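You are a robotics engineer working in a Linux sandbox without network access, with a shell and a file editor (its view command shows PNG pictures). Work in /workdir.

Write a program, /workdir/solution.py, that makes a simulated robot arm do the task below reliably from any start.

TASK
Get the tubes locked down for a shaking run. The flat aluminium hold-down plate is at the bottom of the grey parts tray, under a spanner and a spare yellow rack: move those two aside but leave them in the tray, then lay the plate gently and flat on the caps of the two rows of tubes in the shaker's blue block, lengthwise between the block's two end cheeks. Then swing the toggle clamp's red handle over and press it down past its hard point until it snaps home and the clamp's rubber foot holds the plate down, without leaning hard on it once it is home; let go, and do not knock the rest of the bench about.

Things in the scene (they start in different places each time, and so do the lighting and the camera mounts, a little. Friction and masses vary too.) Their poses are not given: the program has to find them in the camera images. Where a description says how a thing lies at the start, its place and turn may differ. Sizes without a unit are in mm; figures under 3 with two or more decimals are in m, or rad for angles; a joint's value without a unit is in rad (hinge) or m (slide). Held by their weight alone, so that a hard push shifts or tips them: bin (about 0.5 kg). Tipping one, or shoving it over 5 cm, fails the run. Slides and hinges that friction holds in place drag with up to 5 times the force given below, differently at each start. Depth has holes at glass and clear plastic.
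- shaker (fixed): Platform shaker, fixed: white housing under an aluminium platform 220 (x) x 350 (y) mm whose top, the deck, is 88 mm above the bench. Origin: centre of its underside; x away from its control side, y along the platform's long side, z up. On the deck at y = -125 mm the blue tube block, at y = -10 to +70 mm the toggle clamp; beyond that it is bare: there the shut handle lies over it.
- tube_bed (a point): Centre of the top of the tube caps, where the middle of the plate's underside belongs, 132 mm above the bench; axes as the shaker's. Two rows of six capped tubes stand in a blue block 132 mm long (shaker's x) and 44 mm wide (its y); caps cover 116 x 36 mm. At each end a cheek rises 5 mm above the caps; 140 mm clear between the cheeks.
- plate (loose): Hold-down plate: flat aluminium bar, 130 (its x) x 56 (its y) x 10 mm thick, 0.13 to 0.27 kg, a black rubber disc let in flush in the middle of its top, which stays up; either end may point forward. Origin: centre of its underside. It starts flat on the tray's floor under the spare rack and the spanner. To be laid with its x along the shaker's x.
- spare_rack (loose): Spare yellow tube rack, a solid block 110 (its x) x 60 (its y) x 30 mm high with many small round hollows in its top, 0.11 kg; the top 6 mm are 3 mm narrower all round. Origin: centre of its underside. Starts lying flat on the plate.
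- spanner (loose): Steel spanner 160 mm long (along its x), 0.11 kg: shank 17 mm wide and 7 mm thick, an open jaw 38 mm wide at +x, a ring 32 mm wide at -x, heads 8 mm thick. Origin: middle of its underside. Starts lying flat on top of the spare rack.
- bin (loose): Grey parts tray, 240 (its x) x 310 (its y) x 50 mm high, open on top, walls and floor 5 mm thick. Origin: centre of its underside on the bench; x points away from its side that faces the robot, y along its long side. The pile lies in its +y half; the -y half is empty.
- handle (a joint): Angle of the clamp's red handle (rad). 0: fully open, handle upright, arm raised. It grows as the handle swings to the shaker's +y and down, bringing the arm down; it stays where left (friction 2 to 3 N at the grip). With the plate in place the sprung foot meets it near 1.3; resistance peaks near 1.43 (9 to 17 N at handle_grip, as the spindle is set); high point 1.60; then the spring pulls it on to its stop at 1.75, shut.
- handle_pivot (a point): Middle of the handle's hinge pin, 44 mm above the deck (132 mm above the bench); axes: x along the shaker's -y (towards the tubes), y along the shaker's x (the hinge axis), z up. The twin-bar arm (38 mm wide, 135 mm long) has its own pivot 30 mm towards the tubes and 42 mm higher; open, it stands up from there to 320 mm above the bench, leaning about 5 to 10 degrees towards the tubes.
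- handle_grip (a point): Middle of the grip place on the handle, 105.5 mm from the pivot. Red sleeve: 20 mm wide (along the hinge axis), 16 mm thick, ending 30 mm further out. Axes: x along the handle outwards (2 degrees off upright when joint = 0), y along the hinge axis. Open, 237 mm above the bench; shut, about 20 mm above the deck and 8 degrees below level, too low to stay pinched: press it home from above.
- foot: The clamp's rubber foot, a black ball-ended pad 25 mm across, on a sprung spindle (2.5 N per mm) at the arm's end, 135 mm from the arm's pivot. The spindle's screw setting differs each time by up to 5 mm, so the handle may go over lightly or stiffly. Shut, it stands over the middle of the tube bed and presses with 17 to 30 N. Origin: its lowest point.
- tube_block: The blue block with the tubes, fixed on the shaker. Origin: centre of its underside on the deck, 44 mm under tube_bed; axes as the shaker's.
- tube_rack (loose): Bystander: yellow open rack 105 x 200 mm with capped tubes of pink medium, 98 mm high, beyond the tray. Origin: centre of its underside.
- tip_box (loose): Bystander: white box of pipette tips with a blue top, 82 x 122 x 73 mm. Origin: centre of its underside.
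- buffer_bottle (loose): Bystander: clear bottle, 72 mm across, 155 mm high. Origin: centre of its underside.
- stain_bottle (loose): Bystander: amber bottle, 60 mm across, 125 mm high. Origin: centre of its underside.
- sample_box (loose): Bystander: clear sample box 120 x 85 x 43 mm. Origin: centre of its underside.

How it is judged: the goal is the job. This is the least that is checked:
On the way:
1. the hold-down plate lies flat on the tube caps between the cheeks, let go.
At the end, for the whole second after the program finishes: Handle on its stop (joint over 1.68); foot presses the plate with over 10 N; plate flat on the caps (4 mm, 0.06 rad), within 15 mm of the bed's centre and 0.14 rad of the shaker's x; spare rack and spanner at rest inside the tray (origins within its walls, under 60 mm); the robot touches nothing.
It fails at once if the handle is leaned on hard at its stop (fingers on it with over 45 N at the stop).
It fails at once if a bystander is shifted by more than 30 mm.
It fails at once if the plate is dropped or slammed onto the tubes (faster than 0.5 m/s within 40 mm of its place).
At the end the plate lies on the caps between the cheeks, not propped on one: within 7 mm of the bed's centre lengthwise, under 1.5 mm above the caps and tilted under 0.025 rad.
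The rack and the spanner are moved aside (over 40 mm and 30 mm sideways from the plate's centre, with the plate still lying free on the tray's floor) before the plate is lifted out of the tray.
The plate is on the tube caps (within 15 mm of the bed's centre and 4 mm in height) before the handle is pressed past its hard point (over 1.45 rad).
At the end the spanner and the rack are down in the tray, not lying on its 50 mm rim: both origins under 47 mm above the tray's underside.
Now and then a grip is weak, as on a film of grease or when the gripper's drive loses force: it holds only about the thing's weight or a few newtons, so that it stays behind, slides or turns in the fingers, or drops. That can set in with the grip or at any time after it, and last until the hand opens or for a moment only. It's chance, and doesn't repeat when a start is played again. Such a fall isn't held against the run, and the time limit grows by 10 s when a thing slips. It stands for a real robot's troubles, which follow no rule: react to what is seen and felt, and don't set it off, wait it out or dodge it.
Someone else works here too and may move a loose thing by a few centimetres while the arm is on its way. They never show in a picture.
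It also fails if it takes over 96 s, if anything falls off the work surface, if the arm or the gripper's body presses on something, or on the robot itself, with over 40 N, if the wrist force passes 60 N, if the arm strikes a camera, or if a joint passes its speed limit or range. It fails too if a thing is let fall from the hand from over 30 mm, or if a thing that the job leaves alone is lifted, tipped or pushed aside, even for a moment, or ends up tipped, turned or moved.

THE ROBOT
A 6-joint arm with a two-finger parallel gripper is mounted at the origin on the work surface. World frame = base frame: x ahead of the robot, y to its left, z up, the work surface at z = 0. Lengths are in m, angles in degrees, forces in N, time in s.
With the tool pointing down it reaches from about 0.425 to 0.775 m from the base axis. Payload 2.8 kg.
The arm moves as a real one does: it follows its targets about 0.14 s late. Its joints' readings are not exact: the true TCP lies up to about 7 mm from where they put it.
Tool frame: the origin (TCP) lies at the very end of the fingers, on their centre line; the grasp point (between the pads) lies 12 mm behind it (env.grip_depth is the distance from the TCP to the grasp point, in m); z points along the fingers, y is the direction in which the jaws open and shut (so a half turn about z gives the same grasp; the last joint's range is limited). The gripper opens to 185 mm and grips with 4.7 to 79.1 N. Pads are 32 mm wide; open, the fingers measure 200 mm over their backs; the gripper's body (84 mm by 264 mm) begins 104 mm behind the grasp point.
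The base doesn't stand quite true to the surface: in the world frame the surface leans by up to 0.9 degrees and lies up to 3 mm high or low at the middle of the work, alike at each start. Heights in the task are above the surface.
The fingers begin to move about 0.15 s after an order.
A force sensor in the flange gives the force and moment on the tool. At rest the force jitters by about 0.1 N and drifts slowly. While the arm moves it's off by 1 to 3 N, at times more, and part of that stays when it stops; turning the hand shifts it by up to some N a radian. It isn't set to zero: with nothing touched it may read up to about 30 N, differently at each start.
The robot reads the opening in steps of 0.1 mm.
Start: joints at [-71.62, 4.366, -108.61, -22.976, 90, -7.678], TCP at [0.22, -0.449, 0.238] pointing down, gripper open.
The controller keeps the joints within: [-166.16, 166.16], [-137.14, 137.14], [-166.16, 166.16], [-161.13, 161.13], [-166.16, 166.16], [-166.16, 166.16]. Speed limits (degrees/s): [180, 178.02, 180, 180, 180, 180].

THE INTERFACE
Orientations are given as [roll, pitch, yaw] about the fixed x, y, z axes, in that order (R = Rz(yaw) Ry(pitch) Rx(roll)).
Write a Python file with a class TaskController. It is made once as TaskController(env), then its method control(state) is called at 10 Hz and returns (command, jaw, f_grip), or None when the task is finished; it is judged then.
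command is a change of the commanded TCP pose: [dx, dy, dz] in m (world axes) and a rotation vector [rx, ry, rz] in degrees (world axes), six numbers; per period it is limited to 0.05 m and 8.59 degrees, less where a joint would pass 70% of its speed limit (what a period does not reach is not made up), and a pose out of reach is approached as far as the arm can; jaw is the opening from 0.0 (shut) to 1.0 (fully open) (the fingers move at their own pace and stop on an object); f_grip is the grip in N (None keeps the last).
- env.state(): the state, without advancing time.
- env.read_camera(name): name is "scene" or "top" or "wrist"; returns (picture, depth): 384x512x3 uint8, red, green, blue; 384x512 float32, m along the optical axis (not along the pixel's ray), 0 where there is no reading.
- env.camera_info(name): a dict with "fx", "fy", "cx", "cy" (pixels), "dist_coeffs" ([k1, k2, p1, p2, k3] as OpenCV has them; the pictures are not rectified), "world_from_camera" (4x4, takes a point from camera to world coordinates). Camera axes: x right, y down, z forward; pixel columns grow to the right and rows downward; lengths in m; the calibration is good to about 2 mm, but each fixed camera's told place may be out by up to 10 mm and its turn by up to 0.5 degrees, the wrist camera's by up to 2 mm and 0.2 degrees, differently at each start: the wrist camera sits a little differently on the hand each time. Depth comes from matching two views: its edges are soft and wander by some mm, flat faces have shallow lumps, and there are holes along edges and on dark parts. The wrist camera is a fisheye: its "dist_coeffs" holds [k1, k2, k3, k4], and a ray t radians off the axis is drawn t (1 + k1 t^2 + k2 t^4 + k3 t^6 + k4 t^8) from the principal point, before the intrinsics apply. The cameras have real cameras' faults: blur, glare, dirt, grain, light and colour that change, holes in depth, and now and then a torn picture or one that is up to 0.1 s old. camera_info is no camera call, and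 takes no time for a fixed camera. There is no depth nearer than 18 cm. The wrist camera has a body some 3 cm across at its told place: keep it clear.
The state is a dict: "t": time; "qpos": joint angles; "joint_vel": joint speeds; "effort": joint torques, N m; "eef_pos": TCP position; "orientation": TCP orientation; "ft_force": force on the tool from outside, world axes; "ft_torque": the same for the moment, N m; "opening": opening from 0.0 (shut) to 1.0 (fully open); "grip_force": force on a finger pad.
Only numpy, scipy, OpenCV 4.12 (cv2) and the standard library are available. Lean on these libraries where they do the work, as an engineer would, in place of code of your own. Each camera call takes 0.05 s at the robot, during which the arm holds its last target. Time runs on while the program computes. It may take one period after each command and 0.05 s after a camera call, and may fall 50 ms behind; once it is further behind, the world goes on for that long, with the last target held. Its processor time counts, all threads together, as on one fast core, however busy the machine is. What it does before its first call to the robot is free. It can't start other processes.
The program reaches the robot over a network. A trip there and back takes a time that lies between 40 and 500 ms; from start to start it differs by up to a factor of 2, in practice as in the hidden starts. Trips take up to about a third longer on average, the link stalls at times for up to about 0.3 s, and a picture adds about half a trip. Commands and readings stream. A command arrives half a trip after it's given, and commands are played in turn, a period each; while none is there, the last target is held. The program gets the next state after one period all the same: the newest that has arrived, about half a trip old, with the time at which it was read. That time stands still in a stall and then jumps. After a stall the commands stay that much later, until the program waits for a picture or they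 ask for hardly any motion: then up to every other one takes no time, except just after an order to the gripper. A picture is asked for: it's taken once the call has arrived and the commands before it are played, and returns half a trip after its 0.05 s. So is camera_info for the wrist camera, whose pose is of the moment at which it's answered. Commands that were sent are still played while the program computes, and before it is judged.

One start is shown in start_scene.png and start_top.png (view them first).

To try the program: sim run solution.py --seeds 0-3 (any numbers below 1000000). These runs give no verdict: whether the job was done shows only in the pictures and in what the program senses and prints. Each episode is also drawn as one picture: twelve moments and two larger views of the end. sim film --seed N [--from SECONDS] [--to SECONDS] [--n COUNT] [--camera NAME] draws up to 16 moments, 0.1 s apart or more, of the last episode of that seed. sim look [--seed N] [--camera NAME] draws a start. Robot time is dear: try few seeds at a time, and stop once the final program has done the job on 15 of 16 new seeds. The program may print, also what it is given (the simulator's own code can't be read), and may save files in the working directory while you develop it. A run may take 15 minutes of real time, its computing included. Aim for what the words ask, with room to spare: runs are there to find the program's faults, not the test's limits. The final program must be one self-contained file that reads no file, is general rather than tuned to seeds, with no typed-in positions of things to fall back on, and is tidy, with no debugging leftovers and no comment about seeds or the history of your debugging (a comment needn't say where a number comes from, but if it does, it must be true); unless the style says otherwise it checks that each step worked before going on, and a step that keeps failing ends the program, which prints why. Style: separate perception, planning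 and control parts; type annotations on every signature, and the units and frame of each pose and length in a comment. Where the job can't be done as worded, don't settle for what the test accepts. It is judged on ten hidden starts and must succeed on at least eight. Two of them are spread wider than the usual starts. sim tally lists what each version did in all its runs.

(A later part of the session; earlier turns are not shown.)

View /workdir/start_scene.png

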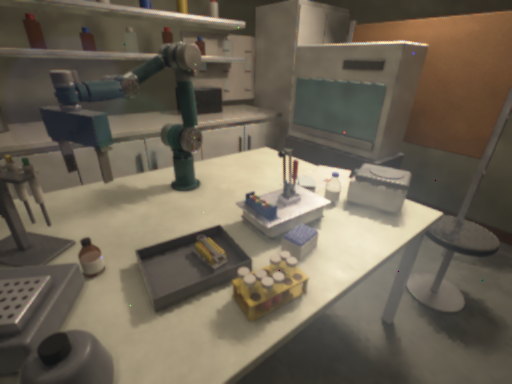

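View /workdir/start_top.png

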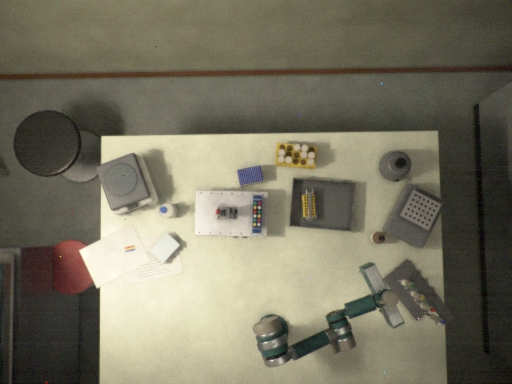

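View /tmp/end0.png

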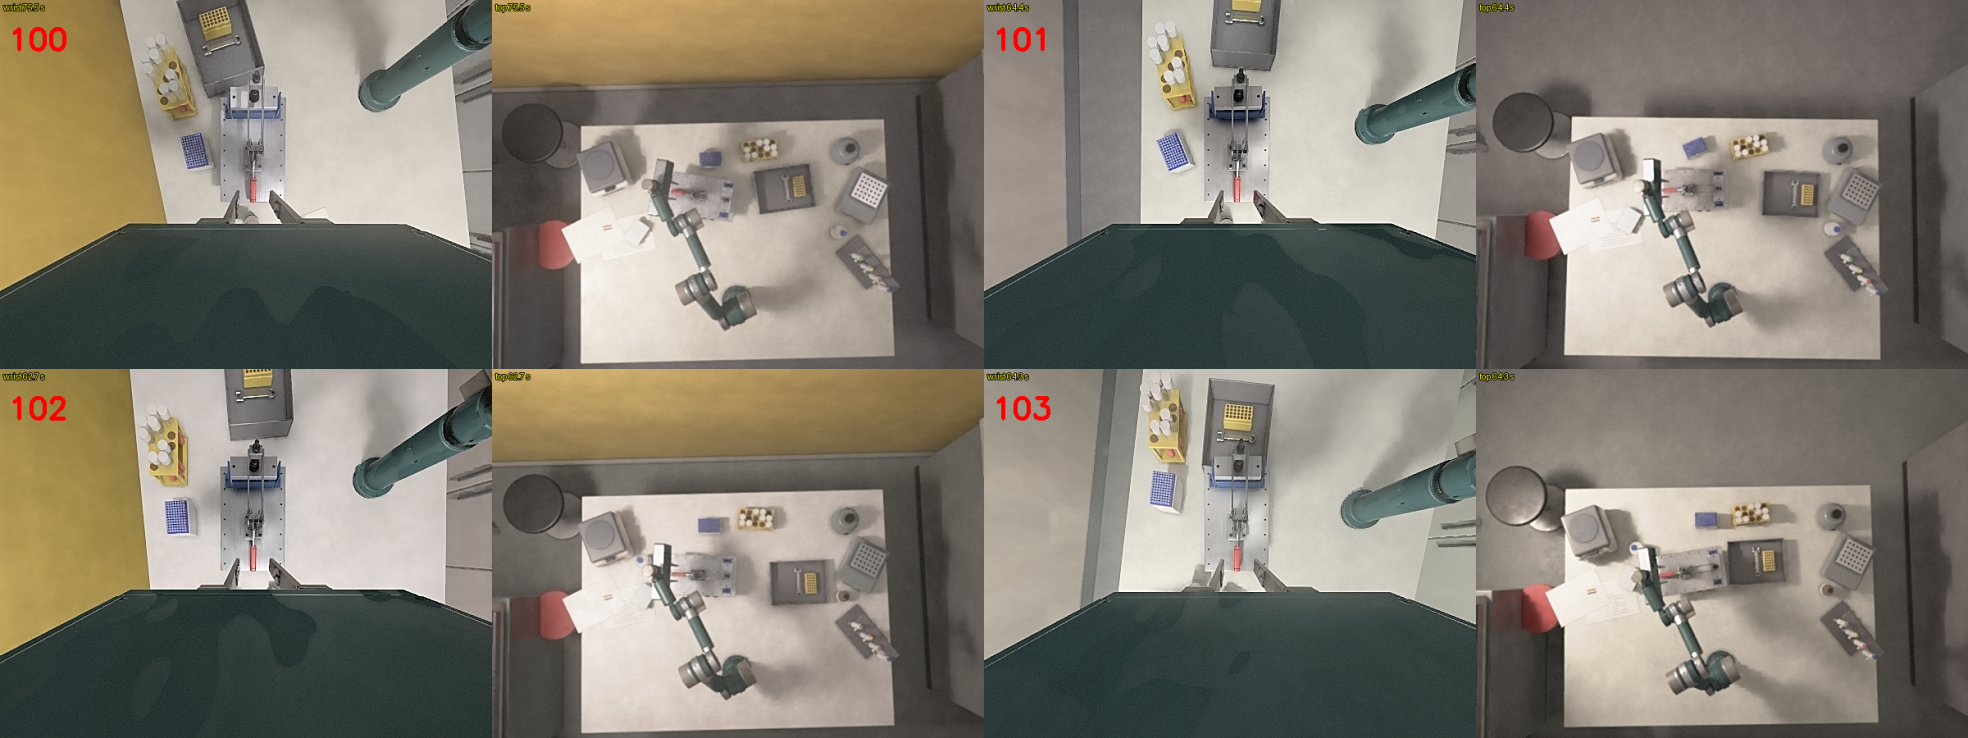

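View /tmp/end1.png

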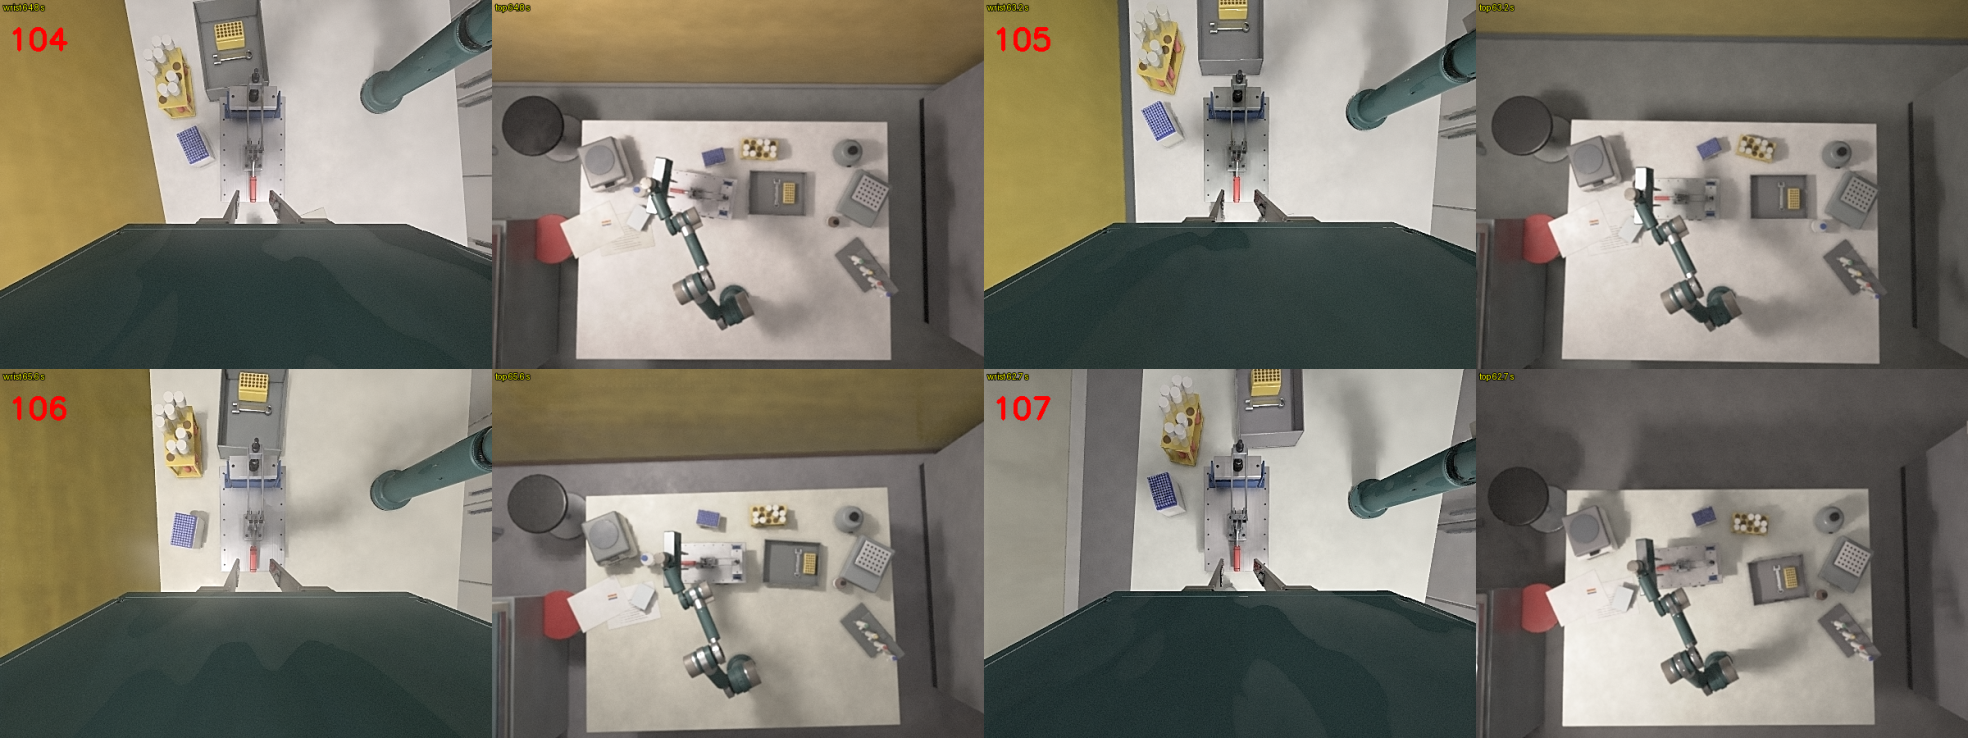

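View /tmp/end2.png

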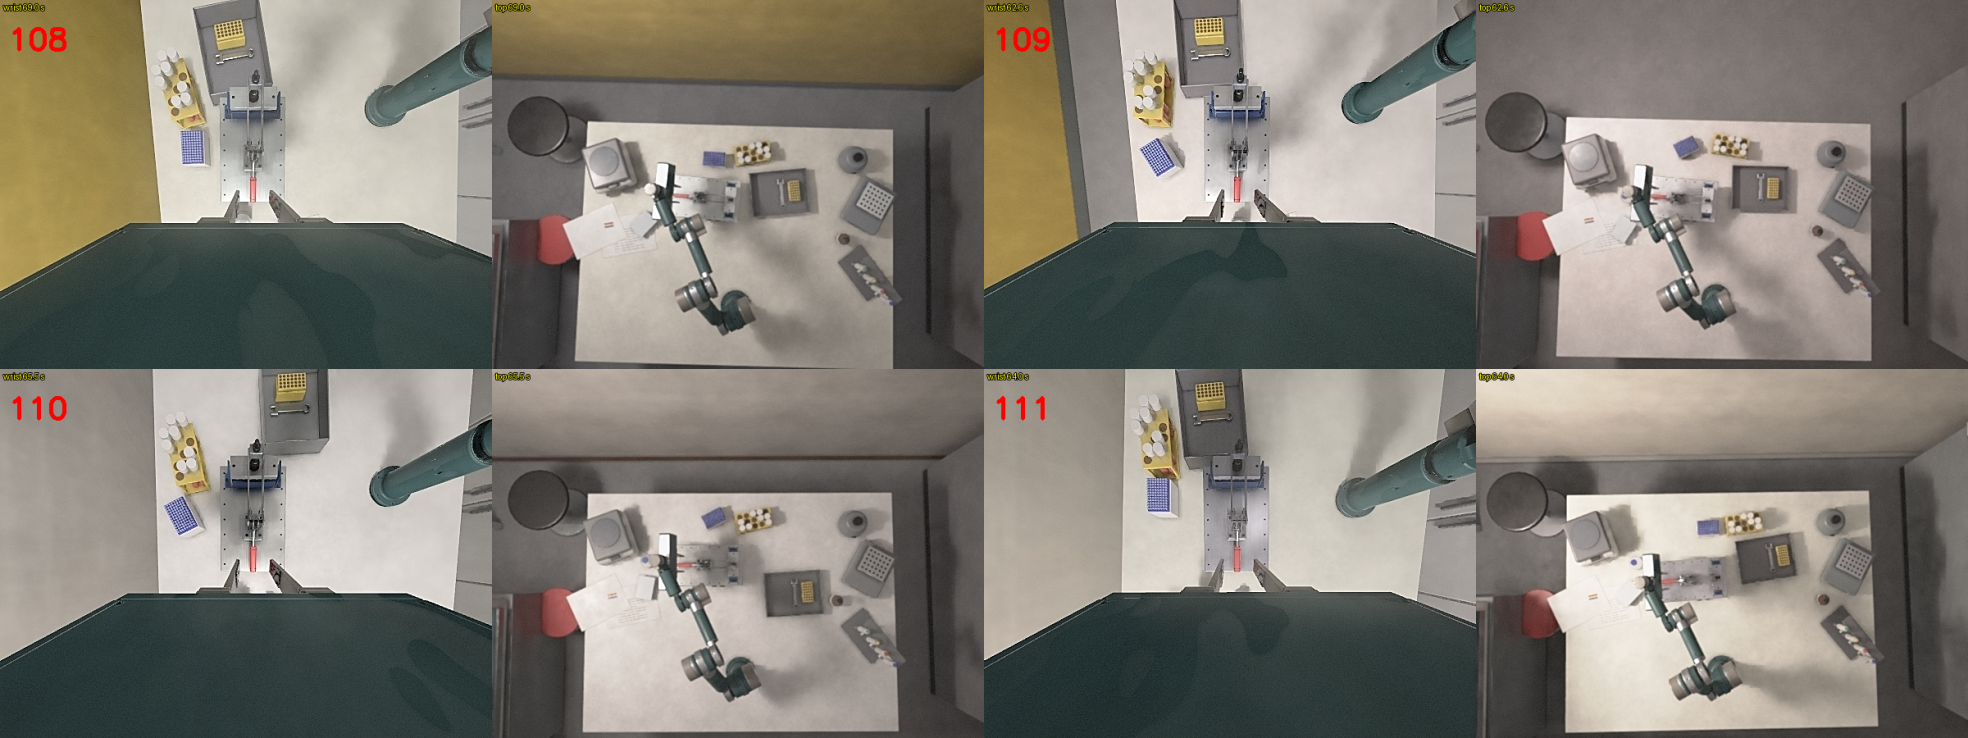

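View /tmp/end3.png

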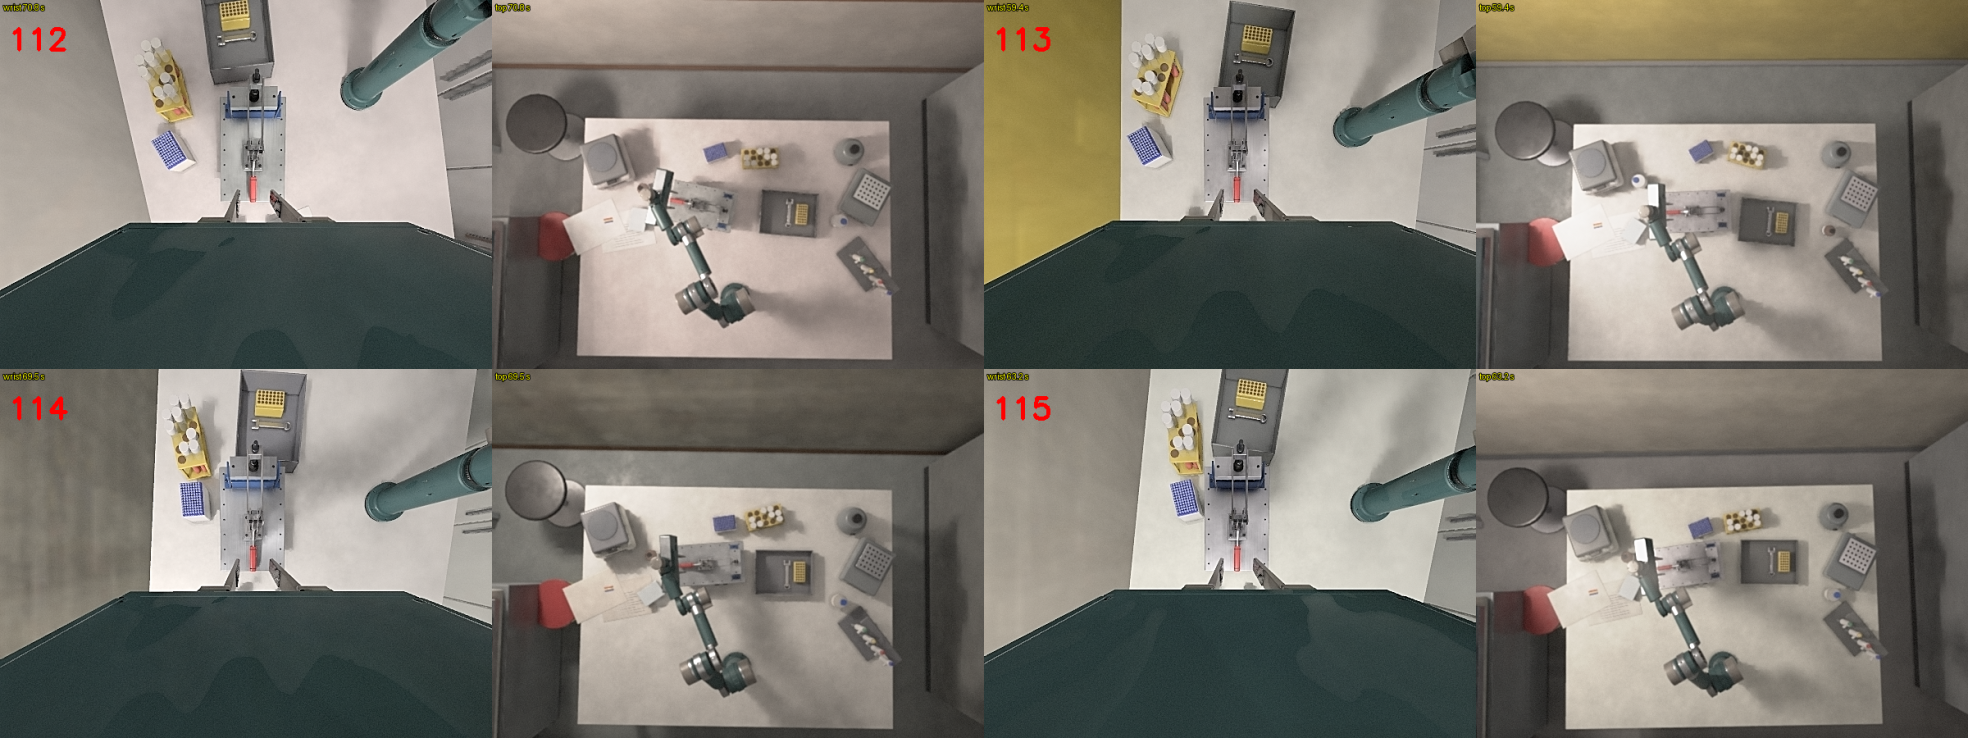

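```bash
cd /workdir && cat dev/injE.py; ls -lt pics | grep '_5' | head; ls -l --time-style=full-iso solution.py dev/inj*.py; grep -l "injE" /tmp/bash_jobs.*/*/* 2>/dev/null | head; grep -h -A25 "^seed 5:" /tmp/bash_jobs.*/*/stdout 2>/dev/null | tail -80
```

```text
import sys; sys.path.insert(0,'/workdir/dev')
from inj import *
TaskController=make({'plate':[in_tray(0,0.215,0.005,12)]})
-rw-r--r-- 1 agent agent 1918808 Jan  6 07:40 film_29_5.png
-rw-r--r-- 1 agent agent 1919886 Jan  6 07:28 film_27_5.png
-rw-r--r-- 1 agent agent 1920547 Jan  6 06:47 film_14_5.png
-rw-r--r-- 1 agent agent  206033 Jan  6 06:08 look_5.png
-rw-r--r-- 1 agent agent  1020 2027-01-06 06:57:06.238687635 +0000 dev/inj.py
-rw-r--r-- 1 agent agent   155 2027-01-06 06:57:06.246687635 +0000 dev/injA.py
-rw-r--r-- 1 agent agent   159 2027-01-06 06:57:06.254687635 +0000 dev/injB.py
-rw-r--r-- 1 agent agent   120 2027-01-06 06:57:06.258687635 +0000 dev/injC.py
-rw-r--r-- 1 agent agent   123 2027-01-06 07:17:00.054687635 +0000 dev/injE.py
-rw-r--r-- 1 agent agent 67398 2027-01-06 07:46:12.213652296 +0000 solution.py
/tmp/bash_jobs.1000/579d8f67ac34/stdout
```

```bash
cd /workdir && cat dev/inj.py; python3 -c "
import cv2,numpy as np
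a=cv2.imread('pics/film_27_5.png');b=cv2.imread('pics/film_29_5.png')
cv2.imwrite('/tmp/e.png',np.hstack([a,b]))"
```

View /tmp/e.png

```text
"""Dev wrapper: misplaces parts on their first delivery, to exercise the recovery paths."""
import sys; sys.path.insert(0,'/workdir/dev'); sys.path.insert(0,'/workdir')
import numpy as np, rec, solution as S
def make(faults):
    orig=S.TaskController.carry
    def carry(self,grasp,goal,height):
        q=faults.get(grasp.part.name)
        if q:
            goal=q.pop(0)(self,goal); height=max(height,goal[2,3]+0.012); print('   INJECT',grasp.part.name)
        return (yield from orig(self,grasp,goal,height))
    S.TaskController.carry=carry
    return rec.TaskController
def shift(dx=0,dy=0,dz=0,yaw=0):
    return lambda c,g: S.frame(*(g[:3,3]+c.shaker[:3,:3]@[dx,dy,dz]))@S.frame(yaw=np.radians(yaw))@S.frame(*-g[:3,3])@g
def at_pile(dx,dy,z,yaw=0):
    def f(c,g):
        p=c.tray@S.frame(c.pile[0,3]+dx,c.pile[1,3]+dy,z); return S.frame(*p[:3,3],yaw=np.radians(yaw))@S.frame(*-g[:3,3])@g
    return f
def in_tray(x,y,z,yaw=0):
    return lambda c,g: c.tray@S.frame(x,y,z,yaw=np.radians(yaw-90))@S.POINT_DOWN
```

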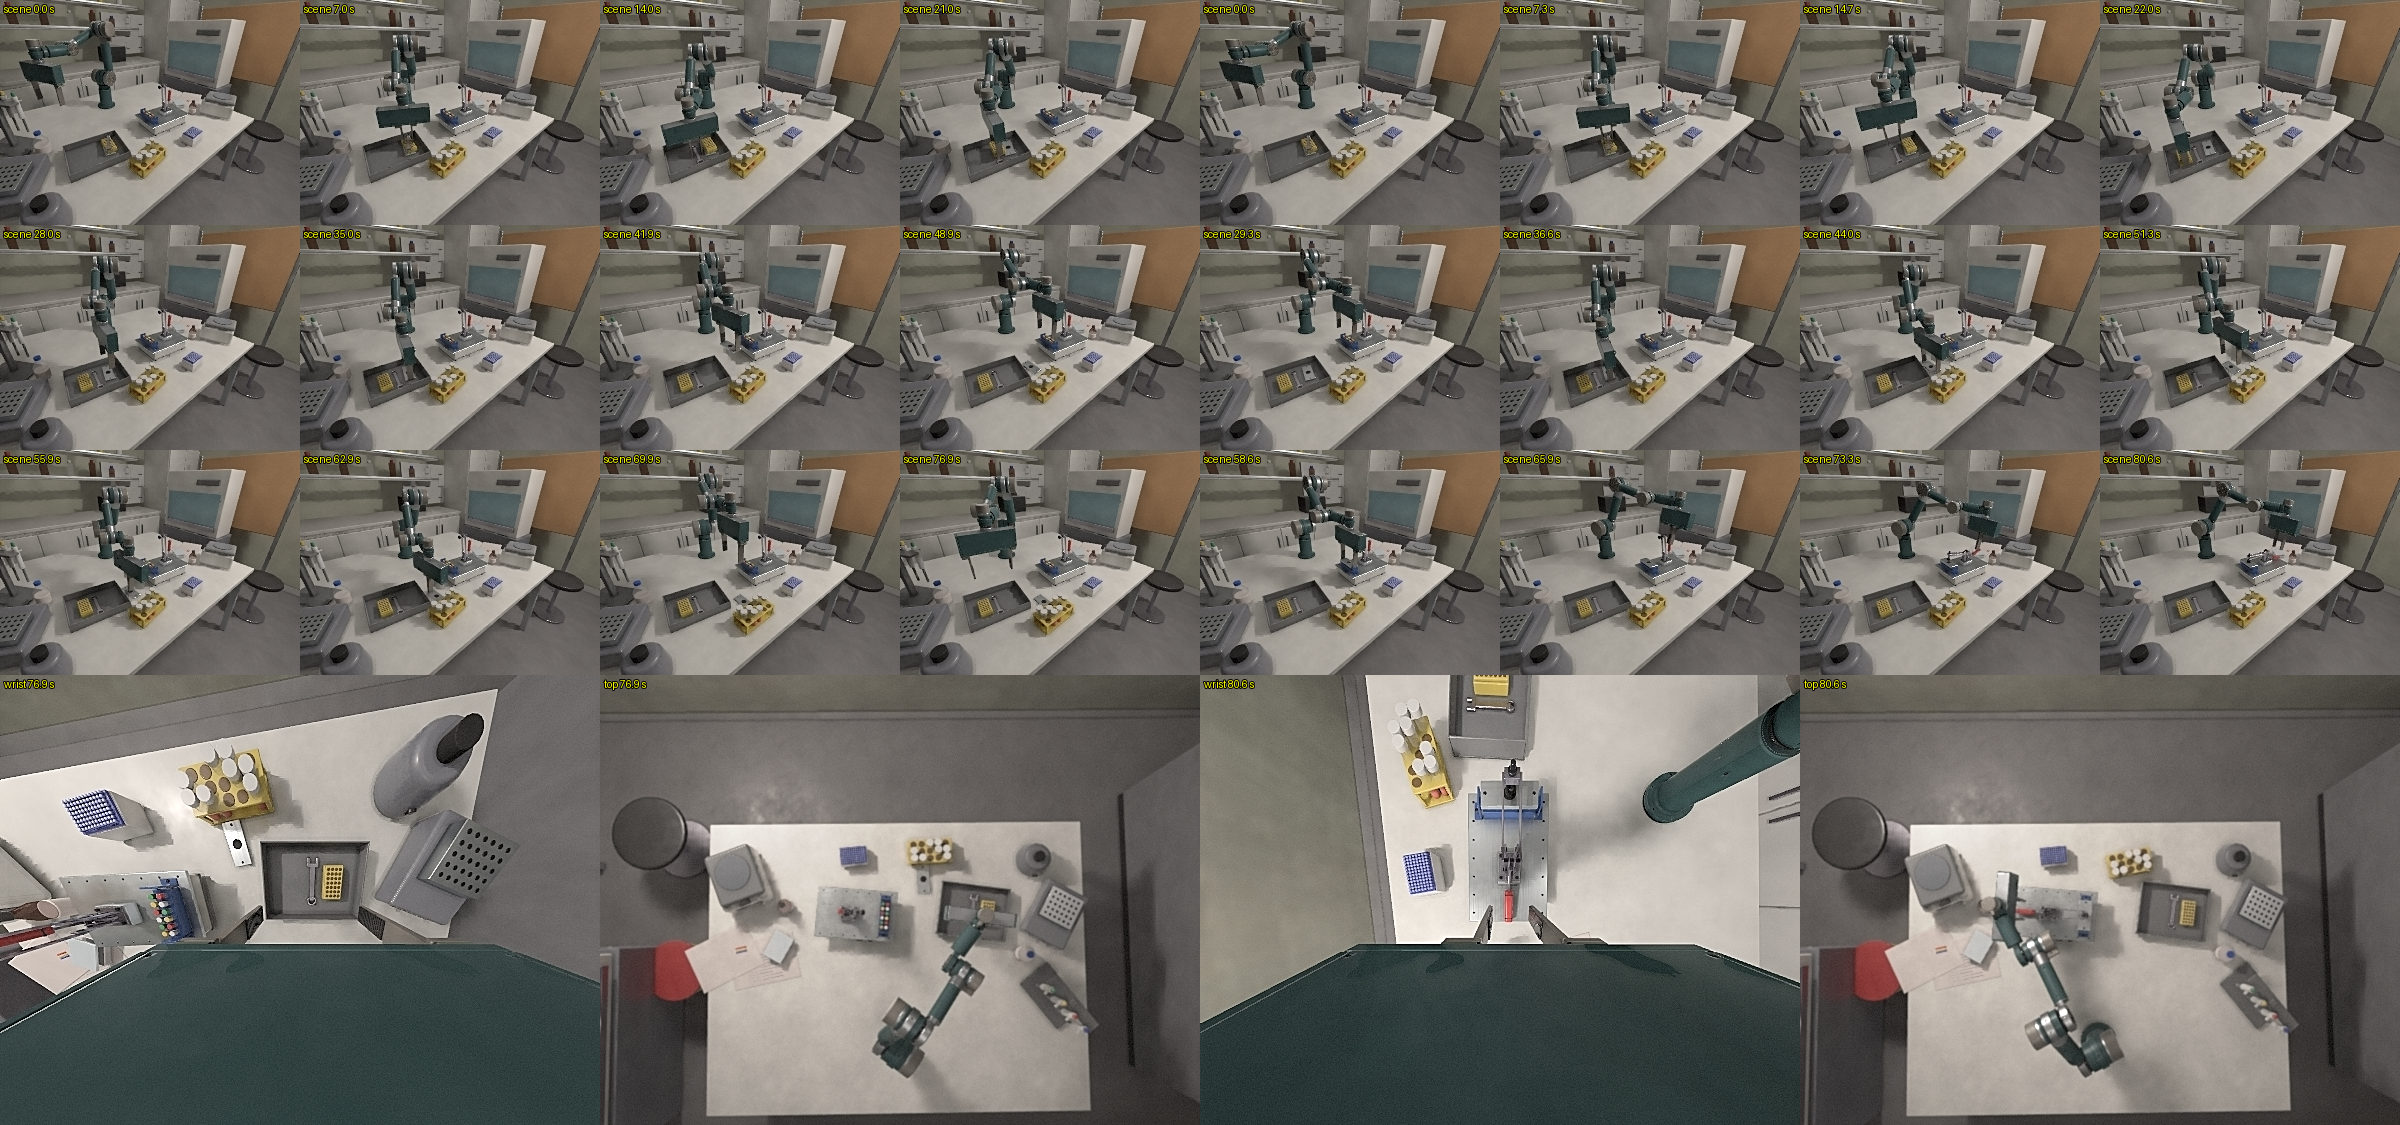

